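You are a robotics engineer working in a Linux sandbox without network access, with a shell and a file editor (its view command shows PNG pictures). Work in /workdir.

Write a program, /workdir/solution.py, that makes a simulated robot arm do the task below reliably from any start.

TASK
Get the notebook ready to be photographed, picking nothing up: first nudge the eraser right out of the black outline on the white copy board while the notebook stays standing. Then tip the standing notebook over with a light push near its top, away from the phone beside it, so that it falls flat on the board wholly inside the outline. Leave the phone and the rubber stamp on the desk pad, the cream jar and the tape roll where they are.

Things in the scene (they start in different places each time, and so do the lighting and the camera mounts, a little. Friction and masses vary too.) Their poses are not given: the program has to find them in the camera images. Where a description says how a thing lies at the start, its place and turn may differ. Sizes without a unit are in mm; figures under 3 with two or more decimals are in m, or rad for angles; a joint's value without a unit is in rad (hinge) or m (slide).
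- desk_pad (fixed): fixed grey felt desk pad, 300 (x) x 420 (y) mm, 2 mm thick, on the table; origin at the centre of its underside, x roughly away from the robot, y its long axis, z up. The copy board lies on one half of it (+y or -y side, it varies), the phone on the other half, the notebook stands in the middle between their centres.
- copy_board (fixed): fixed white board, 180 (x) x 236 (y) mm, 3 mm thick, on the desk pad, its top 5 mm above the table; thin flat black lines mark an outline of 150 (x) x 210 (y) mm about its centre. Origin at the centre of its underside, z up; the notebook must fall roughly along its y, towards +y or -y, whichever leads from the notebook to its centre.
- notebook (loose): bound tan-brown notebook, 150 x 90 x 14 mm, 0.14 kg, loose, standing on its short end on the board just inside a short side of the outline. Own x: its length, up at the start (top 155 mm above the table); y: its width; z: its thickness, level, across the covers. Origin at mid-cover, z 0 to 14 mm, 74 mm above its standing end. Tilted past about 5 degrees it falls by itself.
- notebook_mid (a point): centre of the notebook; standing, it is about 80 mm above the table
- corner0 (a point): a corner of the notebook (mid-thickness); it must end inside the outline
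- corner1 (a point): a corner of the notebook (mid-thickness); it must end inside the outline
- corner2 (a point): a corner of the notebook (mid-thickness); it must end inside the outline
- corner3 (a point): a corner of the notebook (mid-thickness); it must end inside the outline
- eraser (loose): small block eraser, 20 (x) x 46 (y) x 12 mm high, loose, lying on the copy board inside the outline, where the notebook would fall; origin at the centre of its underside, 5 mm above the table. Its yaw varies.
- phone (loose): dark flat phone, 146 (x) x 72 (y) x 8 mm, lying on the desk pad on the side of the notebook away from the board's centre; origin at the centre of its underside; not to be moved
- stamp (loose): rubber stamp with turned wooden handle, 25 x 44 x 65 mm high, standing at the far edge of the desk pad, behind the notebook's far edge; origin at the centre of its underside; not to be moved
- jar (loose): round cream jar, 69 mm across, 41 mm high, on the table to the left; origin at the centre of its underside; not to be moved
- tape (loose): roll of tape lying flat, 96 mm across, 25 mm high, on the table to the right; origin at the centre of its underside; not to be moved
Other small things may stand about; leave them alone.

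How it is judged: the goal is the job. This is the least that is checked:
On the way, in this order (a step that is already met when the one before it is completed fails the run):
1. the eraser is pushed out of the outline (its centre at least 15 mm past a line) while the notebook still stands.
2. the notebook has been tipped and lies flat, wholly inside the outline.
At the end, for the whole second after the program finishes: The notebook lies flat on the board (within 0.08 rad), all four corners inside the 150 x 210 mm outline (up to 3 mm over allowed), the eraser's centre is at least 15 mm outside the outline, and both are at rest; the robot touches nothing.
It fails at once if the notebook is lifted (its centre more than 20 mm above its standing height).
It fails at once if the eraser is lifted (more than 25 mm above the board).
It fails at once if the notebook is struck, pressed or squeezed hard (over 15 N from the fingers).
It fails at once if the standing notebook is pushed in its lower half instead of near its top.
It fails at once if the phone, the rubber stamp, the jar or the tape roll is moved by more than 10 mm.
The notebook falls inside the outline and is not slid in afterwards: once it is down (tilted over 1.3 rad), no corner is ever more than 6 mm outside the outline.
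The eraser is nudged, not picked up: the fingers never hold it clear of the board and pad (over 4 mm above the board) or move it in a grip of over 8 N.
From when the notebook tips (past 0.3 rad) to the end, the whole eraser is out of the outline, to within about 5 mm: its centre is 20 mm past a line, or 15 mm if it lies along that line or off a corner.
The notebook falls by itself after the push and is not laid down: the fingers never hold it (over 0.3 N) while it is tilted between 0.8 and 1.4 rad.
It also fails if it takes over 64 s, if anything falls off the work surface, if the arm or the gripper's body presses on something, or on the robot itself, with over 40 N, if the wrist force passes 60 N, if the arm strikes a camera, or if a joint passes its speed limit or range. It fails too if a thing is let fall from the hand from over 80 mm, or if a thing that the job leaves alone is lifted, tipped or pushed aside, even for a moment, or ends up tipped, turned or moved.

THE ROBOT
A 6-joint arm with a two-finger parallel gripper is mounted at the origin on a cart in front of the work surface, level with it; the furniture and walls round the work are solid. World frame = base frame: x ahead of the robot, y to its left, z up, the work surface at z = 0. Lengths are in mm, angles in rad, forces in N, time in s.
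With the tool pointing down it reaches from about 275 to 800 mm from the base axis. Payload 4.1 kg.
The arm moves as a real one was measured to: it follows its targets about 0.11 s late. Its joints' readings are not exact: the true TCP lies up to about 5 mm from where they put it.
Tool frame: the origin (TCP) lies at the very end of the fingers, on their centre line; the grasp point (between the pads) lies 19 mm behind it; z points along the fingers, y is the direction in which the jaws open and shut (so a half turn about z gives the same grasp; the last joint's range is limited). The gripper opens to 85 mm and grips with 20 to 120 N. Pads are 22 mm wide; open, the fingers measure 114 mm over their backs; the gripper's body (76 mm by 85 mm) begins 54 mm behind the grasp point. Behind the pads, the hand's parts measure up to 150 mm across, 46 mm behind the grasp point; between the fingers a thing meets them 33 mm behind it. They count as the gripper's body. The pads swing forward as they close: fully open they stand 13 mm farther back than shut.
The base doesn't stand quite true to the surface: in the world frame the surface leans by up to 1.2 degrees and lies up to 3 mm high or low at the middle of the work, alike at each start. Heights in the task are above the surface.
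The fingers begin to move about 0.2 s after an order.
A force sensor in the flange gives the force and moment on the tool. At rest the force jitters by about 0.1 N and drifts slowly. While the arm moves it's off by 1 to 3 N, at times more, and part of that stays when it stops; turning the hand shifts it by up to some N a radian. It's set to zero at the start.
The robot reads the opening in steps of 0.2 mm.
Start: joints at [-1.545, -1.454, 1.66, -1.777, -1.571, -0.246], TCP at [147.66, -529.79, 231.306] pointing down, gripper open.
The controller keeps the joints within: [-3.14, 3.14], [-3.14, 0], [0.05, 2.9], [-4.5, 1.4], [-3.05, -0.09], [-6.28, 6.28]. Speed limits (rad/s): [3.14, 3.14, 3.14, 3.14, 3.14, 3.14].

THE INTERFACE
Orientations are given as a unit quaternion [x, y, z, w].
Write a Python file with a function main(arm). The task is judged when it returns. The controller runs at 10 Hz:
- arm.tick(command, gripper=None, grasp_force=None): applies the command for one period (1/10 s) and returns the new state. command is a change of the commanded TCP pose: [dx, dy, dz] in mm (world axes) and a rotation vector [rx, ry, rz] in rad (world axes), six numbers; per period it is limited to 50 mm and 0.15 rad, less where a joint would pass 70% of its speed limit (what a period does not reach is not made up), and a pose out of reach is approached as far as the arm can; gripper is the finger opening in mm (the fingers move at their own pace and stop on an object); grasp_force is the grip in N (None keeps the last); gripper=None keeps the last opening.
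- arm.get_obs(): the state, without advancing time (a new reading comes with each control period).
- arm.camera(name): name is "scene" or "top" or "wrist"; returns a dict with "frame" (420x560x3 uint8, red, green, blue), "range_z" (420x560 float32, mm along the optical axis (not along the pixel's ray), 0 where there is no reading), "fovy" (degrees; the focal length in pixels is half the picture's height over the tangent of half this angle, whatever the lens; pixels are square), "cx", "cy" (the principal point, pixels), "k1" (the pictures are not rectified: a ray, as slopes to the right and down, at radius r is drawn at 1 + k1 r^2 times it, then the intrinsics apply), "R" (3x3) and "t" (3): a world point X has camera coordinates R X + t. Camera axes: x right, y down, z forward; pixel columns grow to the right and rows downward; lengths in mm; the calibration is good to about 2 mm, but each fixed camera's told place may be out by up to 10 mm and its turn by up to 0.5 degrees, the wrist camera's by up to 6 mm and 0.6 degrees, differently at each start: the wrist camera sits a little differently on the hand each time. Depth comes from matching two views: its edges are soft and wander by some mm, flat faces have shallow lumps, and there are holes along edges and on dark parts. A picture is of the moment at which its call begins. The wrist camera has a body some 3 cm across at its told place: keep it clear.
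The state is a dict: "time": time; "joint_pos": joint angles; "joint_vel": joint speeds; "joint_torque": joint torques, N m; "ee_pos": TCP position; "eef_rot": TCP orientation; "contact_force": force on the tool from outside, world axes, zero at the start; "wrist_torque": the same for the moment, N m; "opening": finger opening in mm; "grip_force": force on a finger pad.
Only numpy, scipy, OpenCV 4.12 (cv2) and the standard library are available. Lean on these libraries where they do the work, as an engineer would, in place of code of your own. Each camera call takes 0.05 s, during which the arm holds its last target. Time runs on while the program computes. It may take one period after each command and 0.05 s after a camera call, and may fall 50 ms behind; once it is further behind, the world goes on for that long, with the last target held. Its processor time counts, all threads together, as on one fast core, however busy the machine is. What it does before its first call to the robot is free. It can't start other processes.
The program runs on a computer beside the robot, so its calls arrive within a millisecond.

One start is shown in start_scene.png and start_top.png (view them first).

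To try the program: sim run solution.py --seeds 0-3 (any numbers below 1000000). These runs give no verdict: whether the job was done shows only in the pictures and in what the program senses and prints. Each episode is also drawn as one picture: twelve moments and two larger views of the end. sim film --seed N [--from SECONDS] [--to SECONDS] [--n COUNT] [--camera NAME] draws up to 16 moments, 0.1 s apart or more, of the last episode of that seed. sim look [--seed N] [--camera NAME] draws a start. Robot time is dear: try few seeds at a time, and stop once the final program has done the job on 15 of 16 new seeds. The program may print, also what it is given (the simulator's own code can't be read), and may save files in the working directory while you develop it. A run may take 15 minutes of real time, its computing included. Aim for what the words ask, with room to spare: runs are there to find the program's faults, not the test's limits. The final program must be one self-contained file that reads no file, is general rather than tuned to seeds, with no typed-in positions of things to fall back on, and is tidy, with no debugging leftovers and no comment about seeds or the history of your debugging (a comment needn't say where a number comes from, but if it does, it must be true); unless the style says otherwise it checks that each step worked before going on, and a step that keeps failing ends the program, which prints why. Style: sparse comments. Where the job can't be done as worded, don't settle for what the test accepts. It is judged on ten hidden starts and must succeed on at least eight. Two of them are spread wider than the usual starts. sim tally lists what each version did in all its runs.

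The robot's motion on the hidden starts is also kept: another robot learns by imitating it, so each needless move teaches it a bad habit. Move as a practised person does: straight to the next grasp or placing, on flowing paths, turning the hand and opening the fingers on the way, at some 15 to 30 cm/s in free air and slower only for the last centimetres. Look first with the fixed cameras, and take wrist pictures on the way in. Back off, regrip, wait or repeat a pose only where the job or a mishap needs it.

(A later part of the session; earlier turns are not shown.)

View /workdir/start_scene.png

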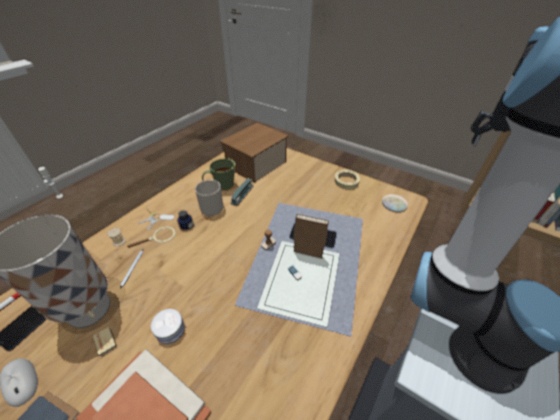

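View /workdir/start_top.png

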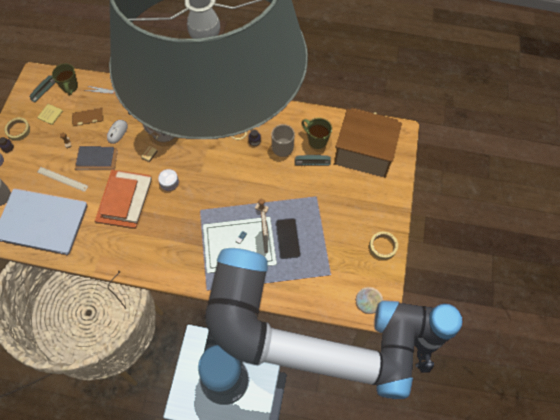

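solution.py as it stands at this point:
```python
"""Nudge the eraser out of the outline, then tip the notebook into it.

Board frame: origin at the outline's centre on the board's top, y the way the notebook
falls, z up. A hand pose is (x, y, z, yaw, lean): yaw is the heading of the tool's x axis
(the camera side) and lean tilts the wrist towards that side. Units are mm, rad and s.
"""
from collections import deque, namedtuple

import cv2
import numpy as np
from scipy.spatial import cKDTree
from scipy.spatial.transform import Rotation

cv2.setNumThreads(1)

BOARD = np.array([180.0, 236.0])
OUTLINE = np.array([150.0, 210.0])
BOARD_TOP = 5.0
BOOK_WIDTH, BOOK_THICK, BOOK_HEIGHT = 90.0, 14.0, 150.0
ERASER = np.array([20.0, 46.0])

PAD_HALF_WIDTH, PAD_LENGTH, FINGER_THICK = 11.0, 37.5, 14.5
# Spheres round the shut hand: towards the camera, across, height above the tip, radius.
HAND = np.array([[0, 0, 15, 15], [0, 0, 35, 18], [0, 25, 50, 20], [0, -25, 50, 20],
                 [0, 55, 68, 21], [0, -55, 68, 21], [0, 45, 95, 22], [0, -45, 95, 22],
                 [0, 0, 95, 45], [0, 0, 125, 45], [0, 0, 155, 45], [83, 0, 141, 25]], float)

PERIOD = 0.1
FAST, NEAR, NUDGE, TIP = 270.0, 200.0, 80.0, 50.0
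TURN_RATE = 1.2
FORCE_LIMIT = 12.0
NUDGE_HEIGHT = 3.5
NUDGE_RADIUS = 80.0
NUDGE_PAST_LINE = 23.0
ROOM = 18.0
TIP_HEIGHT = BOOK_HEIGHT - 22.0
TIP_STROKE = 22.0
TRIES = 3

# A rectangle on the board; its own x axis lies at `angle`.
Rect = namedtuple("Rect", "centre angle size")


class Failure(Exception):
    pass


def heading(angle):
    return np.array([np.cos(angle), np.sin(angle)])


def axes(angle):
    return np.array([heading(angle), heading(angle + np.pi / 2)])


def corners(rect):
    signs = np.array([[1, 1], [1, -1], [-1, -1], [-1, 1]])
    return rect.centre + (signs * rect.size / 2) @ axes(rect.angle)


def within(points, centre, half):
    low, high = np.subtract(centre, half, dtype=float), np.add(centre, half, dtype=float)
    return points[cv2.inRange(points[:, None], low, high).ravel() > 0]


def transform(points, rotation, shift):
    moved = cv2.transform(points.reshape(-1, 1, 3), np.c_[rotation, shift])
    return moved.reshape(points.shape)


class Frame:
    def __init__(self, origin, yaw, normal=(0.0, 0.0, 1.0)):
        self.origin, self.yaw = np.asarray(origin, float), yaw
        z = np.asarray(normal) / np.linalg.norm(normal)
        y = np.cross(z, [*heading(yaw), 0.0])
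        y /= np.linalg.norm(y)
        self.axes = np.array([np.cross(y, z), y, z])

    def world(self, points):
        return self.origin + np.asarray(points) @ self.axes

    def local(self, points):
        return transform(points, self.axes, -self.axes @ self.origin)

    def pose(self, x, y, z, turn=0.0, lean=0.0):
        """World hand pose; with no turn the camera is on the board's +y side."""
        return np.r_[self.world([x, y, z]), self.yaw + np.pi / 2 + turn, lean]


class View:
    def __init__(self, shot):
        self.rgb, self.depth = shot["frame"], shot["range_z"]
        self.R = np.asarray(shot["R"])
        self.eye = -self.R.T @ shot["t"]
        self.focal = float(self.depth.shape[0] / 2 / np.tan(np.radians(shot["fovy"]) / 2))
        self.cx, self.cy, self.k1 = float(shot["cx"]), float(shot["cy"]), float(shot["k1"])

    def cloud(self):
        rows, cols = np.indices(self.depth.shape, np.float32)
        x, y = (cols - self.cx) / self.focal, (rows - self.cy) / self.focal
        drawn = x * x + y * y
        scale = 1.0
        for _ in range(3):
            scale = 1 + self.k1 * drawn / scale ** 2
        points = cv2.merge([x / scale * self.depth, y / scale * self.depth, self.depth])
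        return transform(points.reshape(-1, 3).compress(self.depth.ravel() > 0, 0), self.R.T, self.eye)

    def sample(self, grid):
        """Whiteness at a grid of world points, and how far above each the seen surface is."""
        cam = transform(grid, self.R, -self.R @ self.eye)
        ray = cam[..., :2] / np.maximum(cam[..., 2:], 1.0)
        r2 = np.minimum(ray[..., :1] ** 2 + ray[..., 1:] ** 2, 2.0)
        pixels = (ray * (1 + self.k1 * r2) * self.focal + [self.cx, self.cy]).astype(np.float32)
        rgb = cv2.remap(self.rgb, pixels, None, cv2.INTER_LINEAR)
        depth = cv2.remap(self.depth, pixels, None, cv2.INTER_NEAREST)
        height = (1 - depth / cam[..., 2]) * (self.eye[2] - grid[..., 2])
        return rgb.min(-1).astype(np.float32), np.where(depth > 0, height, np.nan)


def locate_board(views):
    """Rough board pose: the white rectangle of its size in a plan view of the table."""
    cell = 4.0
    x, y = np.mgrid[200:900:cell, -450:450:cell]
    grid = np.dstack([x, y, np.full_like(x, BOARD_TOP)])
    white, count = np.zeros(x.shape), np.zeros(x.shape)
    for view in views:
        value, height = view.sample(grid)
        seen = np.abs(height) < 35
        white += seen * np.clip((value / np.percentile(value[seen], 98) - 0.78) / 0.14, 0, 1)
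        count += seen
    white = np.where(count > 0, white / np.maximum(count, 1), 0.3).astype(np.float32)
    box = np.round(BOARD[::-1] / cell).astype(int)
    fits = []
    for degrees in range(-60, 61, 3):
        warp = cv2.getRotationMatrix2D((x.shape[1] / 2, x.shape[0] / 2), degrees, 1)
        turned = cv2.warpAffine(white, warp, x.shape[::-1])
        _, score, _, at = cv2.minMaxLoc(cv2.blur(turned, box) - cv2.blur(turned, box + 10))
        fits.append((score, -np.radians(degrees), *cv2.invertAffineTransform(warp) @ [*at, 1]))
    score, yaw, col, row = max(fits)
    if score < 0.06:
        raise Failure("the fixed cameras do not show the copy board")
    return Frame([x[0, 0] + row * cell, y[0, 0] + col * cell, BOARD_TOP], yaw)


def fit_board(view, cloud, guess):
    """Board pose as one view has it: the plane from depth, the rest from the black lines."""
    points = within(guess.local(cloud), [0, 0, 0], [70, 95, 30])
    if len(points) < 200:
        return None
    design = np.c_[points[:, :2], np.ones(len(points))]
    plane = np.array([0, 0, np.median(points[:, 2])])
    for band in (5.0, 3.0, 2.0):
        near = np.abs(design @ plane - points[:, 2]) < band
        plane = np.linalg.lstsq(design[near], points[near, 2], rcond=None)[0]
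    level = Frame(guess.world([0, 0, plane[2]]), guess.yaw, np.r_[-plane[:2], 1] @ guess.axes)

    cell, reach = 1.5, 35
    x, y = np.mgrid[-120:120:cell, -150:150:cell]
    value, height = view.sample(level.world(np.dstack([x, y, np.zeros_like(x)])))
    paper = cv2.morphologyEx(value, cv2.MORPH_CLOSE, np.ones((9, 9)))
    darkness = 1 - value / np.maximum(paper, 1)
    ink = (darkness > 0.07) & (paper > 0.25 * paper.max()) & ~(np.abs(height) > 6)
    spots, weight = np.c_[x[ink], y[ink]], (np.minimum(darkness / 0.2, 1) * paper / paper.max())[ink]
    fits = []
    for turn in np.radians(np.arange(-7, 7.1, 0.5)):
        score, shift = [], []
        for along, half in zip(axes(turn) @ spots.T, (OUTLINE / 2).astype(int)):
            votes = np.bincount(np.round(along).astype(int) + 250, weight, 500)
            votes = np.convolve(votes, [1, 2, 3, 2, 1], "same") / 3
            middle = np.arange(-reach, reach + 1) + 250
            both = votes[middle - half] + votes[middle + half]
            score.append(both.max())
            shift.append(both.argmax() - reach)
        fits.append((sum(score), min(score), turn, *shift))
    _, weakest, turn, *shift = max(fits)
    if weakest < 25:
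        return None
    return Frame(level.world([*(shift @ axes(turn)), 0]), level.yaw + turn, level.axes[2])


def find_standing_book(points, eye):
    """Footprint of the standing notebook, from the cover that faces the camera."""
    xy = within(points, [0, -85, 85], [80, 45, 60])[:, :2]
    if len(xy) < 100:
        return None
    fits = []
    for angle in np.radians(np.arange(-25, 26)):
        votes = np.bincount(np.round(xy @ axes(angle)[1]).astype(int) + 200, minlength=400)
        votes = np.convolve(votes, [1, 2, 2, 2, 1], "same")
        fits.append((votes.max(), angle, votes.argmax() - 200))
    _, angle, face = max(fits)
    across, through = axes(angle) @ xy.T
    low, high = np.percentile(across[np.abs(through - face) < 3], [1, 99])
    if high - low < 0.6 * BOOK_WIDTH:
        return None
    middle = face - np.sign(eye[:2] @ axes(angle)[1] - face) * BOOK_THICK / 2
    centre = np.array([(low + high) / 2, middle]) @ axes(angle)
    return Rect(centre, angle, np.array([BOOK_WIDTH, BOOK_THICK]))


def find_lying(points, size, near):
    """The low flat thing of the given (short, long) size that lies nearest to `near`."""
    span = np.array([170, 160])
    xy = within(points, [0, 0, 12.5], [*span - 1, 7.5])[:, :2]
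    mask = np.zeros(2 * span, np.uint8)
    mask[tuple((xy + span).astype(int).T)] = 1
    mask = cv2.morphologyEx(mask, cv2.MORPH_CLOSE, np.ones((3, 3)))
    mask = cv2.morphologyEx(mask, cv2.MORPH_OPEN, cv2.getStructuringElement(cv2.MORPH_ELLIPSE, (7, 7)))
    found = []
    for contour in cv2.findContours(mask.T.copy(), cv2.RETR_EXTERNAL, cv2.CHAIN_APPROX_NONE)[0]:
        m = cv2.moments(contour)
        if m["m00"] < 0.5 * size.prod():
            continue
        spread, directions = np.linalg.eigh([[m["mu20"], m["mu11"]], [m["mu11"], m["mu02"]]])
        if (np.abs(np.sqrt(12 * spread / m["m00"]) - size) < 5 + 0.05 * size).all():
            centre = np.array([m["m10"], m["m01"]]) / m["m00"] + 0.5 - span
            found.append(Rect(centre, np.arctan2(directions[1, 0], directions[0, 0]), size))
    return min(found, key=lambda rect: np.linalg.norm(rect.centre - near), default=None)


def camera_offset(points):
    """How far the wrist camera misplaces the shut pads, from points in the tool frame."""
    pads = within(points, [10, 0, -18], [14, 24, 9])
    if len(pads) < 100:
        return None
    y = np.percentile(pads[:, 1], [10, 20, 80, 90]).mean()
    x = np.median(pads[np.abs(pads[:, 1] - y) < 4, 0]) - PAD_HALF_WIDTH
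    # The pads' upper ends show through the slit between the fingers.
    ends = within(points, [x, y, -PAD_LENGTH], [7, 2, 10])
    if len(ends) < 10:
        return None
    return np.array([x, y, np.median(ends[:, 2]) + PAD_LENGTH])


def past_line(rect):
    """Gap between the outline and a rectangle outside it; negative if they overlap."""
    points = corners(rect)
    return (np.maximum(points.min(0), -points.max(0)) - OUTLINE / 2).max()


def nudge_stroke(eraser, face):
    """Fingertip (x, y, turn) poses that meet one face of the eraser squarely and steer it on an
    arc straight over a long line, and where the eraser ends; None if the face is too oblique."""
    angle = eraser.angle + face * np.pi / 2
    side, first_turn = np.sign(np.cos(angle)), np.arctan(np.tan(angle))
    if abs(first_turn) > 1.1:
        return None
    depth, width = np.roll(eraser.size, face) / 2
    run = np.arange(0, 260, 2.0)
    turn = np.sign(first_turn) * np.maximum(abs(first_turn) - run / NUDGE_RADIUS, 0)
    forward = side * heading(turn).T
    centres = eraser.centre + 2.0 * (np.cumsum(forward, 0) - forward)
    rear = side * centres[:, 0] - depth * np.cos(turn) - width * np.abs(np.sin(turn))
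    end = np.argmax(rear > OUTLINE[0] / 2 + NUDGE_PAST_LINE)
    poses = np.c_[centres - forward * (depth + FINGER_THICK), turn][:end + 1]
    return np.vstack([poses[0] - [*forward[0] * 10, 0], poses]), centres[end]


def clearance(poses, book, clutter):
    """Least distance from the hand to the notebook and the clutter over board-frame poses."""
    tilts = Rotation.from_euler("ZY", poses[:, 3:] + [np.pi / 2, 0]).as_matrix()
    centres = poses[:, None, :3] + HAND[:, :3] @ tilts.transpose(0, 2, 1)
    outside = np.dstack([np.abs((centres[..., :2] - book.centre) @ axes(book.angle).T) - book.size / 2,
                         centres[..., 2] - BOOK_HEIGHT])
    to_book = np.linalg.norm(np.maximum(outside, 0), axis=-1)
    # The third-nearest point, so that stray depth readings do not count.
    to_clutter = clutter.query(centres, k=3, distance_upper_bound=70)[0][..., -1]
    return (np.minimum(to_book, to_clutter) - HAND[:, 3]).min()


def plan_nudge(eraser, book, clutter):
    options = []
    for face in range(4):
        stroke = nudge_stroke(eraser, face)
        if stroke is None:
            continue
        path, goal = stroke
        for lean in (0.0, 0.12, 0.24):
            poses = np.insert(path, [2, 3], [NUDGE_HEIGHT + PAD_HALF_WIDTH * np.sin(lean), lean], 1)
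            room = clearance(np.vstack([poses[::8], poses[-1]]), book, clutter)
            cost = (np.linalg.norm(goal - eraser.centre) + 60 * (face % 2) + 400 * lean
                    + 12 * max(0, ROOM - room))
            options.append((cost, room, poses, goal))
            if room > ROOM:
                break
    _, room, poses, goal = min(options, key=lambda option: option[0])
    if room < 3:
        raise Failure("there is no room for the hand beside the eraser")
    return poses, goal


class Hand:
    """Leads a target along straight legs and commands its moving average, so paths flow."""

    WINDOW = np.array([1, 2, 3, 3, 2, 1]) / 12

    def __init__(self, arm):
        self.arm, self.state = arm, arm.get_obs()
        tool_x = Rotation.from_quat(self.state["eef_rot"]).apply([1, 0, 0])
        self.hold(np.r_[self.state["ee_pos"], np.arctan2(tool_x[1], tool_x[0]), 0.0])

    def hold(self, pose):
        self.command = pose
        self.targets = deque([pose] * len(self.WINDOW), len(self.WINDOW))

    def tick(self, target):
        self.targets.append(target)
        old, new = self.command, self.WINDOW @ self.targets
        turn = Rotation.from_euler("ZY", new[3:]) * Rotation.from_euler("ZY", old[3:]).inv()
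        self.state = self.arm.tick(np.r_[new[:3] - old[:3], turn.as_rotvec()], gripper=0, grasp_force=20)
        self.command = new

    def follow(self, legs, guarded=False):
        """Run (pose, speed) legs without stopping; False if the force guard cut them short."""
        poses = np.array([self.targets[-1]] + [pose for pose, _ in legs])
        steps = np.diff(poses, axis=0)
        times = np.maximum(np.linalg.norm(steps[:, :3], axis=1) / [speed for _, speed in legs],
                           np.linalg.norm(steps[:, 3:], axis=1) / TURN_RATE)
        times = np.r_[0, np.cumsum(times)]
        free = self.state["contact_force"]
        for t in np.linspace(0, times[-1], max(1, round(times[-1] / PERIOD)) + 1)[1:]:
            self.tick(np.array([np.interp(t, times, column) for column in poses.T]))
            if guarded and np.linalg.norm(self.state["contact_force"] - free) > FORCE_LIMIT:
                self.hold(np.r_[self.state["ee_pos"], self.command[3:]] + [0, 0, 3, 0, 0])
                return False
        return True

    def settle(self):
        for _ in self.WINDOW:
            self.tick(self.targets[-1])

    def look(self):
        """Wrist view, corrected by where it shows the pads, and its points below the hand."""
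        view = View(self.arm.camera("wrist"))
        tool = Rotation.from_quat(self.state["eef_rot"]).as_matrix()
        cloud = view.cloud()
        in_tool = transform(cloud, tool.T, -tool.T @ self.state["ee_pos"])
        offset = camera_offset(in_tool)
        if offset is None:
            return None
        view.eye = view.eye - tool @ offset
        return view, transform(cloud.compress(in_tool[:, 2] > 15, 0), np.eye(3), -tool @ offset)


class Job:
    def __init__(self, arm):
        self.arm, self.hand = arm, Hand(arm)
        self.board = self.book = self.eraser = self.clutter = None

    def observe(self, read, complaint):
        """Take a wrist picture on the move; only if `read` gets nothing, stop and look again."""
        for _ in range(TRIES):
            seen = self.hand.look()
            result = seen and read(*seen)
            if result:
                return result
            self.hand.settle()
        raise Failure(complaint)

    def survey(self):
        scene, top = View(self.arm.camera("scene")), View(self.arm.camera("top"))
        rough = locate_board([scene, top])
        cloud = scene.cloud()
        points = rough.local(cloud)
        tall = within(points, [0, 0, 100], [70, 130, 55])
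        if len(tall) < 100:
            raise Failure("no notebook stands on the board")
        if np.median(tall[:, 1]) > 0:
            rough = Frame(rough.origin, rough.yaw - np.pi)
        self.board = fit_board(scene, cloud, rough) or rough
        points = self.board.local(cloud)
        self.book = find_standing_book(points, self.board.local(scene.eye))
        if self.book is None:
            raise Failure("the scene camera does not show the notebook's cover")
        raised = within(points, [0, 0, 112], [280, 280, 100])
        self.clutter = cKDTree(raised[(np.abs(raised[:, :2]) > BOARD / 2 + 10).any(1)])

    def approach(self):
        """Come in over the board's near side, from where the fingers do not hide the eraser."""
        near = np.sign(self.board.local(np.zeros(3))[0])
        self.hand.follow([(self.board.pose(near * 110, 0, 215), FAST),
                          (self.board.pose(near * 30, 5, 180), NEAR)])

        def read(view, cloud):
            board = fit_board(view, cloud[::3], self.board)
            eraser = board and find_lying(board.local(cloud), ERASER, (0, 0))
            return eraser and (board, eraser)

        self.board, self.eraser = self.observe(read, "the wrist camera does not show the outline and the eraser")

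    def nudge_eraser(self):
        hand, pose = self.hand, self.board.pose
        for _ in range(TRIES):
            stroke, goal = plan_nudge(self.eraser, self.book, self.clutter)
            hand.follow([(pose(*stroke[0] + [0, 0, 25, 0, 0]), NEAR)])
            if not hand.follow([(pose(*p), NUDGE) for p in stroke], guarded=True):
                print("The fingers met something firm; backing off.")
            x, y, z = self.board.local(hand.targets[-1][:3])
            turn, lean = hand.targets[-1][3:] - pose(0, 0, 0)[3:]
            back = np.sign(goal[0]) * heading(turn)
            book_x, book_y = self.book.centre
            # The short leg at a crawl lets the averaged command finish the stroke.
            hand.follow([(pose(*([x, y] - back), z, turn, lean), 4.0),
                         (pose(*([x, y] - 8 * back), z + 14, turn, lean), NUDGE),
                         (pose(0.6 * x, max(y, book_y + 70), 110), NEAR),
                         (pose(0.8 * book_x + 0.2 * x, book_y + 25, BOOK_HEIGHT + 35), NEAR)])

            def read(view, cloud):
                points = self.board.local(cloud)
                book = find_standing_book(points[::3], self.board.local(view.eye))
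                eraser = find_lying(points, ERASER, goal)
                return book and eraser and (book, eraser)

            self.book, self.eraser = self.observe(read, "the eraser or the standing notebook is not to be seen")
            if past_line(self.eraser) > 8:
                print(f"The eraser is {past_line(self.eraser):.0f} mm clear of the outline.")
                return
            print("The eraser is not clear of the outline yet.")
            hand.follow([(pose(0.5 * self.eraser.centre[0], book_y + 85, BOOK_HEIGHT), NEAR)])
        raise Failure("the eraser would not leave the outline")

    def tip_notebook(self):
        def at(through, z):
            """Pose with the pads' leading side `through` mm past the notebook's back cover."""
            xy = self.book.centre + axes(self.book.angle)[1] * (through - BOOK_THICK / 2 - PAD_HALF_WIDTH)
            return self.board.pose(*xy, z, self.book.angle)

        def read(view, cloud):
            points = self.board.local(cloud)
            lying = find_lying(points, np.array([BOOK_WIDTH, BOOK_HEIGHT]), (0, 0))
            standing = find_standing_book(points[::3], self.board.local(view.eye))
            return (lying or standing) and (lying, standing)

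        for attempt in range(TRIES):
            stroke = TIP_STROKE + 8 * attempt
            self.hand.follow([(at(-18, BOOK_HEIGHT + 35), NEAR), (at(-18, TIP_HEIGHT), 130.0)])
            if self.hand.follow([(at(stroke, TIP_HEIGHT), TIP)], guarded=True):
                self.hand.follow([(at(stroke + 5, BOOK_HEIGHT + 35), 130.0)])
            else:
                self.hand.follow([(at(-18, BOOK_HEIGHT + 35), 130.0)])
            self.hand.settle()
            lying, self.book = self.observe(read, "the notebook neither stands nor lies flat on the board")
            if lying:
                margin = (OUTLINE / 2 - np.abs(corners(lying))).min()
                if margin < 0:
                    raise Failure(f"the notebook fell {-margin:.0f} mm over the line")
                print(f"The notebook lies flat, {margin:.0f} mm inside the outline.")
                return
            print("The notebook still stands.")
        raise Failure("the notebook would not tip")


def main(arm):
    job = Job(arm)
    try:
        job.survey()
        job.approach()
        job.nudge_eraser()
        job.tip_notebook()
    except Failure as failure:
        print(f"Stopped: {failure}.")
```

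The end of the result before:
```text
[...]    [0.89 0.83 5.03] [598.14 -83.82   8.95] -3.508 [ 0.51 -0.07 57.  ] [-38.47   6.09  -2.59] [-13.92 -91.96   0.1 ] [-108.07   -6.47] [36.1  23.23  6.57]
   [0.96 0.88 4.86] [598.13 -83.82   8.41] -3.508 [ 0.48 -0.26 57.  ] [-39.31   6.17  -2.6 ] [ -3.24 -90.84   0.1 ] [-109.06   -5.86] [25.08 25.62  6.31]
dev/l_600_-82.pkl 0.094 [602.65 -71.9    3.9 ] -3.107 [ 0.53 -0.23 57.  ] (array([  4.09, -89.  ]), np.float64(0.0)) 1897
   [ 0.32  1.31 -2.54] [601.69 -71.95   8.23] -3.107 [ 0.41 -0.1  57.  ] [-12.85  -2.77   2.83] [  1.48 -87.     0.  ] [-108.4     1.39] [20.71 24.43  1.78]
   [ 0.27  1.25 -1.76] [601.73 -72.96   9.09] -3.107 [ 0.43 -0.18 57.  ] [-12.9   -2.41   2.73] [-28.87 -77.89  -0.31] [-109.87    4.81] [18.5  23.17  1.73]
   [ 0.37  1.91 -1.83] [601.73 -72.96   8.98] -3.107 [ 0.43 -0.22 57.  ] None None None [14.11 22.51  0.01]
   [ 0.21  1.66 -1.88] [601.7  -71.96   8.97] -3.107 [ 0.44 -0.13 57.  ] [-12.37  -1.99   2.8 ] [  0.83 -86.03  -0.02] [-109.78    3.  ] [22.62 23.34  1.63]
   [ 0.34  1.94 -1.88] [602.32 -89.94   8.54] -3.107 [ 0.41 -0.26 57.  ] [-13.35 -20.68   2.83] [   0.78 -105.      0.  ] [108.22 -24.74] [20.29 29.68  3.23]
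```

```bash
cd /workdir; python3 - <<'E'
s=open('solution.py').read()
def R(a,b):
    global s
    assert s.count(a)==1,(a,s.count(a)); s=s.replace(a,b)
R('''    low, high = np.percentile(across[np.abs(through - face) < 3], [1, 99])
    if high - low < 0.6 * BOOK_WIDTH:
        return None
''','''    cover = across[np.abs(through - face) < 3]
    low, high = np.percentile(cover, [1, 99])
    if len(cover) < 100 or abs(high - low - BOOK_WIDTH) > 18:
        return None
''')
R('''def find_lying(''','''def still_stands(points, book):
    return len(within(points, [*book.centre, 85], [55, 18, 60])) > 150


def find_lying(''')
R('''                book = find_standing_book(points[::3], self.board.local(view.eye))
                eraser = find_lying(points, ERASER, goal)
                return book and eraser and (book, eraser)
''','''                eraser = find_lying(points, ERASER, goal)
                book = find_standing_book(points[::3], self.board.local(view.eye)) or self.book
                return eraser and still_stands(points, book) and (book, eraser)
''')
R('''            standing = find_standing_book(points[::3], self.board.local(view.eye))
            return (lying or standing) and (lying, standing)
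''','''            return lying or (still_stands(points, self.book) and self.book)
''')
R('''            lying, self.book = self.observe(read, "the notebook neither stands nor lies flat on the board")
            if lying:
                margin = (OUTLINE / 2 - np.abs(corners(lying))).min()
''','''            book = self.observe(read, "the notebook neither stands nor lies flat on the board")
            if book is not self.book:
                margin = (OUTLINE / 2 - np.abs(corners(book))).min()
''')
open('solution.py','w').write(s)
E
cat > dev/mk.sh <<'E'
cd /workdir; cat solution.py dev/tail.py > dev/dbg.py
E
cat > dev/tail.py <<'E'

import pickle
np.set_printoptions(precision=2,suppress=True,linewidth=200)
_main=main
class Spy:
    def __init__(s,a):s.a=a;s.log=[];s.shots=[]
    def get_obs(s):s.o=s.a.get_obs();s.o0=s.o;return s.o
    def tick(s,*a,**k):s.o=s.a.tick(*a,**k);s.log.append(s.o);return s.o
    def camera(s,n):
        c=s.a.camera(n);s.shots.append((n,c,s.o))
        if n=='wrist':print('shot t',round(s.o['time'],2),'mount',(View(c).eye-s.o['ee_pos'])@Rotation.from_quat(s.o['eef_rot']).as_matrix(),'at',J[0].board.local(s.o['ee_pos']),'grip',s.o['grip_force'])
        return c
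J=[]
_i=Job.__init__
def i(s,a):_i(s,a);J.append(s)
Job.__init__=i
def wrap(n,f):
    g=globals()[n]
    def h(*a):
        r=g(*a);print(' ',n,f(r,*a) if r is not None else None);return r
    globals()[n]=h
rc=lambda r,*a:np.r_[r.centre,r.angle]
wrap('find_lying',rc);wrap('find_standing_book',rc);wrap('camera_offset',lambda r,*a:r)
wrap('fit_board',lambda r,*a:np.r_[r.origin,r.yaw])
wrap('plan_nudge',lambda r,e,b,c:(r[0][0],r[1],'room',round(clearance(r[0],b,c),1)))
def main(arm):
    s=Spy(arm);_main(s);j=J[0]
    t=np.array([o['time'] for o in s.log]);print('gaps',[(round(a,2),round(b,2)) for a,b in zip(t,np.diff(t)) if b>.105],'first',t[:1])
    pickle.dump(dict(log=s.log,shots=s.shots,o0=s.o0,board=(j.board.origin,j.board.axes)),open('/workdir/dev/r_%d_%d.pkl'%tuple(j.board.origin[:2]),'wb'))
E
sh dev/mk.sh; sim run dev/dbg.py --seeds 2-4
```

```text
seed 2: ran (10.95 s)
  peaks (forces smoothed over 0.04 s; joint_speed as a share of its limit): {'wrist_N': 11.82, 'joint_speed': 0.32}
  printed:
      fit_board [535.22 -18.97  -3.58  -3.51]
      find_standing_book [  1.51 -87.32   0.1 ]
    shot t 2.8 mount [  83.05   -0.04 -141.41] at [ 90.61  10.24 206.81] grip 0.0
      camera_offset [-4.7   2.21  1.11]
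      fit_board [540.13 -26.46   8.41  -3.51]
      find_lying [-16.99   1.11  -3.02]
      plan_nudge (array([-51.22,  -3.14,   3.5 ,   0.12,   0.  ]), array([108.98,   1.84]), 'room', np.float64(18.1))
    shot t 7.05 mount [  83.05   -0.04 -141.42] at [ 40.73 -18.57 131.14] grip 0.0
      camera_offset [-4.58  2.24  0.73]
      find_lying [101.73   1.3   -3.12]
      find_standing_book None
    The eraser is 16 mm clear of the outline.
    shot t 9.6 mount [  83.05   -0.04 -141.41] at [  0.52 -78.41 184.65] grip 0.0
      camera_offset [-4.6   1.86  0.88]
      find_lying [-9.   -0.15 -3.03]
    The notebook lies flat, 13 mm inside the outline.
    gaps [(np.float64(2.8), np.float64(0.15)), (np.float64(7.05), np.float64(0.15))] first [0.2]
seed 3: ran (10.65 s)
  peaks (forces smoothed over 0.04 s; joint_speed as a share of its limit): {'wrist_N': 16.59, 'joint_speed': 0.23}
  printed:
      fit_board [602.65 -71.9    3.9   -3.11]
      find_standing_book [  4.09 -89.     0.  ]
    shot t 2.7 mount [  83.05   -0.03 -141.41] at [ 93.62   7.62 206.14] grip 0.0
      camera_offset [ 0.1   1.77 -2.19]
      fit_board [601.7  -71.96   8.86  -3.11]
      find_lying [-13.04  -3.44   2.82]
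      plan_nudge (array([ 19.73, -14.21,   3.5 ,  -0.32,   0.  ]), array([-108.57,    0.88]), 'room', np.float64(21.9))
    shot t 6.65 mount [  83.05   -0.03 -141.42] at [-37.67 -22.63 135.61] grip 0.0
      camera_offset [ 0.38  1.39 -2.3 ]
      find_lying [-100.85    2.2    -3.12]
      find_standing_book None
    The eraser is 15 mm clear of the outline.
    shot t 9.3 mount [  83.04   -0.03 -141.42] at [  4.04 -80.02 184.65] grip 0.0
      camera_offset [ 0.38  1.39 -1.92]
      find_lying [ 1.62 -1.89 -3.13]
    The notebook lies flat, 28 mm inside the outline.
    gaps [(np.float64(2.7), np.float64(0.15)), (np.float64(6.65), np.float64(0.15))] first [0.2]
seed 4: stopped at 11.25 s: the force at the wrist passed 60 N (11.25 s)
  peaks (forces smoothed over 0.04 s; joint_speed as a share of its limit): {'wrist_N': 69.09, 'joint_speed': 0.3}
  printed:
      fit_board [592.56 -81.68  11.12  -3.51]
      find_standing_book [  0.86 -90.76   0.14]
    shot t 2.7 mount [  83.04   -0.03 -141.41] at [ 92.23  10.44 206.63] grip 0.0
      camera_offset [0.88 1.   4.95]
      fit_board [598.5  -82.89   8.86  -3.51]
      find_lying [-39.37   5.62  -2.58]
      plan_nudge (array([-10.26,  24.13,   3.5 ,   0.57,   0.  ]), array([-108.83,   -7.41]), 'room', np.float64(23.5))
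    The fingers met something firm; backing off.
    shot t 6.25 mount [  83.04   -0.03 -141.42] at [-31.58 -25.48 127.53] grip 0.0
      camera_offset [0.75 0.65 4.85]
      find_lying [-78.15  -6.63  -3.03]
      find_standing_book None
    The eraser is not clear of the outline yet.
      plan_nudge (array([-43.88,  -2.7 ,   3.5 ,   0.11,   0.  ]), array([-108.12,   -7.27]), 'room', np.float64(23.7))
    The fingers met something firm; backing off.
    shot t 9.4 mount [  83.05   -0.03 -141.42] at [-33.99 -26.01 124.38] grip 0.0
      camera_offset [0.86 0.5  4.74]
      find_lying [-83.16  -7.14  -3.05]
      find_standing_book [  4.6 -88.    0.1]
    The eraser is not clear of the outline yet.
      plan_nudge (array([-48.81,  -3.86,   3.5 ,   0.1 ,   0.  ]), array([-109.14,   -7.6 ]), 'room', np.float64(23.4))
seed 2 drawn, picture: /workdir/pics/film_11_2.png
seed 3 drawn, picture: /workdir/pics/film_11_3.png
seed 4 drawn, picture: /workdir/pics/film_11_4.png
3 run
```

```bash
cd /workdir; cat > dev/f.py <<'E'
import pickle,sys,numpy as np
np.set_printoptions(precision=1,suppress=True,linewidth=200)
for f in sys.argv[1:]:
    d=pickle.load(open(f,'rb'));o,A=d['board'];print(f)
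    for s in d['log']:
        p=A@(s['ee_pos']-o)
        if p[2]<25:print(round(s['time'],2),p,A@s['contact_force'],s['opening'],round(s['grip_force'],1))
E
python3 dev/f.py dev/r_*; sim film --seed 4 --from 3.9 --to 5.4 --n 12 --camera wrist
```

```text
dev/r_540_-26.pkl
4.15 [-48.8  -2.8  19. ] [ 1.   1.8 -0.2] 0.0 0.0
4.25 [-48.1  -2.6  11.8] [-0.5  1.  -0.2] 0.0 0.0
4.35 [-44.7  -1.9   7.2] [ 0.3  1.3 -0.4] 0.0 0.0
4.45 [-39.3  -0.9   4.8] [-0.3  0.4  0.3] -0.0 0.3
4.55 [-33.1   0.2   4.3] [-3.2  1.1  5.1] -0.0 2.5
4.65 [-25.6   1.1   4.2] [-3.6  2.4  5.9] -0.0 2.6
4.75 [-17.6   1.6   4.2] [-3.1  1.5  5. ] -0.0 2.4
4.85 [-9.6  1.8  4.1] [-2.9  1.1  4.2] -0.0 2.3
4.95 [-1.5  1.8  4.1] [-2.4  1.7  4. ] -0.0 2.2
5.05 [6.6 1.9 4.1] [-1.6  2.1  4.1] -0.0 2.1
5.15 [14.7  1.9  4. ] [-2.1  2.6  3.8] -0.0 2.0
5.25 [22.8  1.9  4. ] [-2.5  1.2  3.8] -0.0 1.9
5.35 [30.9  1.8  4. ] [-1.4  1.5  3.5] -0.0 1.7
5.45 [39.   1.8  3.9] [-1.9  2.1  2.9] -0.0 1.6
5.55 [47.2  1.8  3.9] [-1.2  2.   3.3] -0.0 1.5
5.65 [55.3  1.8  3.9] [-1.3  1.3  2.3] -0.0 1.4
5.75 [63.2  1.8  3.8] [-1.7  2.2  2.5] -0.0 1.3
5.85 [70.3  1.8  3.9] [-4.3  2.5  9.6] -0.0 4.2
5.95 [76.4  1.8  3.9] [ 0.8  1.8 -0.8] -0.0 0.1
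6.05 [80.5  1.8  4.1] [1.4 1.7 0.3] -0.0 0.1
6.15 [81.8  1.8  5.6] [ 0.7  1.1 -0.5] -0.0 0.0
6.25 [81.   1.9  9.3] [ 0.2  2.5 -0.8] 0.0 0.0
6.35 [78.4  1.9 16.4] [ 1.7  0.5 -0.8] 0.0 0.0
dev/r_601_-71.pkl
3.95 [ 19.3 -13.6  19.8] [-0.7  0.6 -0.5] 0.0 0.0
4.05 [ 17.6 -13.3  12.3] [ 0.5  1.5 -0.2] 0.0 0.0
4.15 [ 14.5 -11.9   7.6] [-0.6  1.4 -1.4] 0.0 0.0
4.25 [ 9.8 -9.8  5. ] [-0.4  1.2 -0.8] 0.0 0.0
4.35 [ 3.8 -7.1  4. ] [4.5 0.7 5.6] -0.0 3.3
4.45 [-3.1 -4.2  3.9] [ 5.6 -0.1  8. ] -0.0 3.6
4.55 [-10.3  -1.8   3.9] [ 4.4 -0.9  7. ] -0.0 3.5
4.65 [-17.7  -0.2   3.9] [4.6 0.2 6.5] -0.0 3.3
4.75 [-25.3   0.7   3.9] [3.8 0.8 5.9] -0.0 3.2
4.85 [-33.1   1.    3.9] [4.5 0.  4.6] -0.0 3.2
4.95 [-40.8   1.1   3.9] [5.5 0.5 5.4] -0.0 3.1
5.05 [-48.6   1.1   3.9] [3.4 1.2 5. ] -0.0 3.0
5.15 [-56.4   1.1   3.9] [3.7 0.8 5.1] -0.0 2.9
5.25 [-64.    1.1   3.9] [3.6 1.5 5.4] -0.0 2.8
5.35 [-71.1   1.1   4.2] [ 8.8 -0.7 20. ] -0.0 8.3
5.45 [-76.7   0.9   3.8] [-0.7  0.8 -0.1] -0.0 0.1
5.55 [-80.2   0.9   3.9] [-0.7  0.9 -1.2] -0.0 0.1
5.65 [-81.6   0.9   5. ] [-0.8  0.5 -0.8] -0.0 0.0
5.75 [-80.9   0.9   8. ] [-0.9  0.4 -0.5] 0.0 0.0
5.85 [-78.6   0.9  13.9] [-0.1  0.7 -1.6] 0.0 0.0
5.95 [-75.2   0.9  23.5] [-1.1  0.7 -1.3] 0.0 0.0
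picture: /workdir/pics/part_0_4.png
```

```bash
cd /workdir; cat > dev/h.py <<'E'
import sys;sys.path.insert(0,'.')
from solution import *
import pickle
d=pickle.load(open('dev/r_601_-71.pkl','rb'))
n,c,o=d['shots'][2]
T=(View(c).cloud()-o['ee_pos'])@Rotation.from_quat(o['eef_rot']).as_matrix()-[.3,1.5,-2]
for h in range(0,120,8):
    k=T[(-T[:,2]>h)&(-T[:,2]<h+8)]
    if len(k)>20:print(h,len(k),np.percentile(k[:,1],[1,99]).round(),np.percentile(k[:,0],99).round(), np.percentile(k[abs(k[:,1])>np.percentile(abs(k[:,1]),85),0],95).round())
E
python3 dev/h.py
```

```text
0 153 [-90.  33.] 12.0 5.0
8 427 [-22.  49.] 11.0 8.0
16 553 [-48.  38.] 12.0 8.0
24 657 [-44.  36.] 12.0 7.0
32 873 [-45.  48.] 12.0 11.0
40 1427 [-42.  48.] 14.0 13.0
48 3629 [-39.  40.] 14.0 13.0
56 4459 [-44.  43.] 15.0 13.0
64 5384 [-49.  49.] 18.0 13.0
72 7246 [-55.  55.] 18.0 13.0
80 7705 [-59.  59.] 18.0 14.0
88 1444 [-60.  60.] 20.0 14.0
```

```bash
cd /workdir; python3 - <<'E'
s=open('solution.py').read()
def R(a,b,n=1):
    global s
    assert s.count(a)==n,(a,s.count(a)); s=s.replace(a,b)
R("and lean tilts the wrist towards that side.","and lean is a roll about that axis.")
a=s.index("PAD_HALF_WIDTH, PAD");b=s.index("PERIOD =")
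s=s[:a]+'''PAD_HALF_WIDTH, PAD_THICK, PAD_LENGTH, FINGER_THICK = 11.0, 7.0, 37.5, 14.5
# Spheres round the shut hand: towards the camera, across, height above the tip, radius.
HAND = np.array([[0, 0, 15, 15], [0, 0, 35, 16], [0, 22, 50, 18], [0, -22, 50, 18],
                 [0, 38, 72, 18], [0, -38, 72, 18], [0, 50, 95, 18], [0, -50, 95, 18],
                 [0, 0, 95, 45], [0, 0, 125, 45], [0, 0, 155, 45], [83, 0, 141, 25]], float)

'''+s[b:]
R('''        """World hand pose; with no turn the camera is on the board's +y side."""
        return np.r_[self.world([x, y, z]), self.yaw + np.pi / 2 + turn, lean]
''','''        """World hand pose, the camera on the far side and the wrist leaning towards +y."""
        yaw = self.yaw + turn + (np.pi if self.far < 0 else 0.0)
        return np.r_[self.world([x, y, z]), yaw, -self.far * lean]
''')
R('''        self.axes = np.array([np.cross(y, z), y, z])
''','''        self.axes = np.array([np.cross(y, z), y, z])
        self.far = np.sign(np.cos(yaw))
''')
R("(depth + FINGER_THICK)","(depth + PAD_HALF_WIDTH)")
R("def clearance(poses, book, clutter)","def clearance(poses, far, book, clutter)")
R('''    tilts = Rotation.from_euler("ZY", poses[:, 3:] + [np.pi / 2, 0]).as_matrix()
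    centres = poses[:, None, :3] + HAND[:, :3] @ tilts''','''    tilts = Rotation.from_euler("ZX", poses[:, 3:] * [1, -1]).as_matrix()
    centres = poses[:, None, :3] + (HAND[:, :3] * [far, 1, 1]) @ tilts''')
R('"ZY"','"ZX"',2)
R("def plan_nudge(eraser, book, clutter):\n",'''def plan_nudge(eraser, far, book, clutter):
    """The shortest stroke with room for the hand. It pushes with the pads' flat sides,
    since the fingers' sloping backs would wedge the eraser against the board."""
''')
R("(0.0, 0.12, 0.24)","(0.0, 0.1, 0.2, 0.3, 0.4)")
R("NUDGE_HEIGHT + PAD_HALF_WIDTH","NUDGE_HEIGHT + PAD_THICK")
R("poses[-1]]), book","poses[-1]]), far, book")
R("400 * lean","150 * lean")
R("ROOM = 18.0","ROOM = 22.0")
R("plan_nudge(self.eraser, self.book","plan_nudge(self.eraser, self.board.far, self.book")
R('''        near = np.sign(self.board.local(np.zeros(3))[0])
''','''        near = -self.board.far
''')
R('''            turn, lean = hand.targets[-1][3:] - pose(0, 0, 0)[3:]
''','''            turn, lean = hand.targets[-1][3] - pose(0, 0, 0)[3], stroke[0, 4]
''')
R("BOOK_THICK / 2 - PAD_HALF_WIDTH","BOOK_THICK / 2 - FINGER_THICK")
R("with the pads' leading side","with the leading finger's back")
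R("pose(0.6 * x, max(y, book_y + 70), 110), NEAR)","pose(0.6 * x, max(y, book_y + 75), 115, turn / 2, lean), NEAR)")
R("book_y + 25, BOOK_HEIGHT + 35","book_y + 35, BOOK_HEIGHT + 35")
R("(self.board.pose(near * 30, 5, 180), NEAR)","(self.board.pose(near * 35, 10, 185), NEAR)")
open('solution.py','w').write(s)
E
sed -i 's/lambda r,e,b,c:/lambda r,e,f,b,c:/; s/clearance(r\[0\],b,c)/clearance(r[0],f,b,c)/' dev/tail.py; rm dev/r_*
sh dev/mk.sh; sim run dev/dbg.py --seeds 3-4;python3 dev/f.py dev/r_*
```

```text
seed 3: ran (10.45 s)
  peaks (forces smoothed over 0.04 s; joint_speed as a share of its limit): {'wrist_N': 1.82, 'joint_speed': 0.2}
  printed:
      fit_board [602.65 -71.9    3.9   -3.11]
      find_standing_book [  4.09 -89.     0.  ]
    shot t 2.6 mount [  83.05   -0.02 -141.41] at [100.67  11.16 208.95] grip 0.0
      camera_offset [ 0.27  1.71 -2.14]
      fit_board [599.67 -71.     8.37  -3.12]
      find_lying [-13.11  -3.79   2.88]
      plan_nudge (array([ 16.8 , -11.93,   4.89,  -0.27,   0.2 ]), array([-108.83,   -0.71]), 'room', np.float64(20.7))
    shot t 6.45 mount [  83.05   -0.02 -141.43] at [-42.89 -16.06 131.02] grip 0.0
      camera_offset [ 0.37  1.36 -2.11]
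      find_lying [-102.61   -0.67   -3.09]
      find_standing_book [ -2.06 -87.     0.  ]
    The eraser is 16 mm clear of the outline.
    shot t 9.1 mount [  83.04   -0.03 -141.42] at [ -2.12 -81.52 184.65] grip 0.0
      camera_offset [ 0.26  1.47 -1.89]
      find_lying [ 1.94 -0.58 -3.13]
    The notebook lies flat, 27 mm inside the outline.
    gaps [(np.float64(2.6), np.float64(0.15)), (np.float64(6.45), np.float64(0.15))] first [0.2]
seed 4: ran (10.35 s)
  peaks (forces smoothed over 0.04 s; joint_speed as a share of its limit): {'wrist_N': 1.56, 'joint_speed': 0.28}
  printed:
      fit_board [592.56 -81.68  11.12  -3.51]
      find_standing_book [  0.86 -90.76   0.14]
    shot t 2.7 mount [  83.04   -0.03 -141.41] at [ 96.11  13.16 208.75] grip 0.0
      camera_offset [0.88 0.87 5.06]
      fit_board [597.56 -82.53   8.5   -3.51]
      find_lying [-39.14   5.99  -2.66]
      plan_nudge (array([-11.6 ,  20.21,   3.5 ,   0.48,   0.  ]), array([-109.6,   -3.4]), 'room', np.float64(19.9))
    shot t 6.35 mount [  83.05   -0.04 -141.43] at [-44.43 -18.29 130.25] grip 0.0
      camera_offset [1.07 0.74 4.99]
      find_lying [-102.89   -0.91   -3.14]
      find_standing_book [ -8.81 -89.74   0.12]
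    The eraser is 18 mm clear of the outline.
    shot t 9.0 mount [  83.05   -0.03 -141.42] at [ -9.52 -84.32 184.65] grip 0.0
      camera_offset [0.94 0.82 5.16]
      find_lying [-11.29  -5.79  -3.02]
    The notebook lies flat, 10 mm inside the outline.
    gaps [(np.float64(2.7), np.float64(0.15)), (np.float64(6.35), np.float64(0.15))] first [0.2]
seed 3 drawn, picture: /workdir/pics/film_13_3.png
seed 4 drawn, picture: /workdir/pics/film_13_4.png
2 run
dev/r_597_-82.pkl
4.05 [-11.2  19.7  19.7] [-6.8 -1.  -1.3] 0.0 0.0
4.15 [-13.4  19.   12.3] [-6.3  0.3 -0.2] 0.0 0.0
4.25 [-16.4  17.3   7.7] [-6.8 -0.5 -0.9] 0.0 0.0
4.35 [-20.7  14.5   5. ] [-5.8 -0.2 -0.4] 0.0 0.2
4.45 [-26.3  11.    3.9] [-5.7  0.4  0.2] 0.0 0.2
4.55 [-32.6   7.2   3.6] [-5.2 -1.1 -0.6] 0.0 0.3
4.65 [-39.3   3.6   3.5] [-6.2 -0.5  0.9] 0.0 0.4
4.75 [-46.3   0.7   3.6] [-5.6  0.7  1.9] 0.0 0.4
4.85 [-53.6  -1.4   3.5] [-4.8 -0.6  2.4] 0.0 0.4
4.95 [-61.1  -2.6   3.6] [-3.1  0.1  1. ] 0.0 0.4
5.05 [-68.6  -3.2   3.6] [-4.4 -0.8 -0. ] 0.0 0.2
5.15 [-75.6  -3.4   3.6] [-4.1 -1.2  0.2] 0.0 0.2
5.25 [-81.2  -3.4   3.6] [-5.2  0.2 -0.3] 0.0 0.0
5.35 [-84.7  -3.4   3.9] [-4.6  0.7 -0.5] 0.0 0.0
5.45 [-85.9  -3.4   5.3] [-4.6  0.1 -1. ] 0.0 0.0
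5.55 [-85.   -3.4   8.9] [-4.8  0.1 -0.8] 0.0 0.0
5.65 [-82.5  -3.4  15.8] [-5.4 -0.1 -0.9] 0.0 0.0
dev/r_599_-70.pkl
3.95 [ 16.3 -11.2  20.4] [ 2.  -0.8 -0.1] 0.0 0.0
4.05 [ 14.2 -11.   13. ] [3.2 0.1 0.1] 0.0 0.0
4.15 [10.4 -9.7  8.5] [ 2.1 -0.  -1.1] 0.0 0.0
4.25 [ 4.9 -7.7  6.1] [ 2.6 -0.  -0.1] 0.0 0.1
4.35 [-1.9 -5.4  5.2] [ 3.3  0.8 -0.6] 0.0 0.1
4.45 [-9.6 -3.2  5. ] [ 3.9 -0.1  0.9] 0.0 0.1
4.55 [-17.5  -1.8   4.9] [ 3.  -1.   0.4] 0.0 0.2
4.65 [-25.6  -1.    4.9] [ 3.4 -0.4  0.2] 0.0 0.2
4.75 [-33.8  -0.7   4.9] [ 2.7  0.  -0.1] 0.0 0.2
4.85 [-42.   -0.7   4.9] [ 3.6 -0.8 -1.2] 0.0 0.2
4.95 [-50.2  -0.7   4.9] [ 4.7 -0.3 -0.3] 0.0 0.1
5.05 [-58.5  -0.7   4.9] [ 2.6  0.5 -0.5] 0.0 0.1
5.15 [-66.6  -0.7   4.9] [ 3.1  0.1 -0.2] 0.0 0.1
5.25 [-74.   -0.7   4.9] [2.8 0.8 0.1] 0.0 0.1
5.35 [-79.9  -0.7   5. ] [ 2.1 -0.1 -0.4] 0.0 0.0
5.45 [-83.7  -0.7   5.3] [2.1 0.2 0.1] 0.0 0.0
5.55 [-85.1  -0.7   6.7] [ 2.   0.3 -1.2] 0.0 0.0
5.65 [-84.2  -0.7  10.3] [ 1.8 -0.3 -0.5] 0.0 0.0
5.75 [-81.7  -0.7  17.1] [ 1.9 -0.4 -0.4] 0.0 0.0
```

```bash
cd /workdir; cat > dev/e.py <<'E'
import sys;sys.path.insert(0,'.')
from solution import *
import pickle,glob
np.set_printoptions(precision=2,suppress=True,linewidth=200)
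rows=[]
for f in sorted(glob.glob('dev/r_*')):
    d=pickle.load(open(f,'rb'));o,A=d['board'];B=Frame(o,np.arctan2(A[0,1],A[0,0]),A[2]);r=[]
    for n,c,s in d['shots'][2:]:
        h=Hand.__new__(Hand);h.state=s;h.arm=type('A',(),{'camera':lambda s,n:c})()
        v,cl=h.look();e=find_lying(B.local(cl),ERASER,(0,0));b=fit_board(v,cl,B)
        print(f,e and e.centre,b and B.local(b.origin))
        r.append(c['frame'][...,::-1])
    rows.append(np.hstack(r[:3]))
cv2.imwrite('dev/a.png',np.vstack(rows))
E
python3 dev/e.py
```

View /workdir/dev/a.png

View /workdir/pics/film_13_4.png

```text
dev/r_597_-82.pkl [-39.14   5.99] [ 0. -0.  0.]
dev/r_597_-82.pkl [-102.89   -0.91] [-0.    1.    0.36]
dev/r_597_-82.pkl [-103.72   -2.48] None
dev/r_599_-70.pkl [-13.11  -3.79] [ 0.  0. -0.]
dev/r_599_-70.pkl [-102.61   -0.67] [0.   1.   0.33]
dev/r_599_-70.pkl [-102.9    -0.59] None
```

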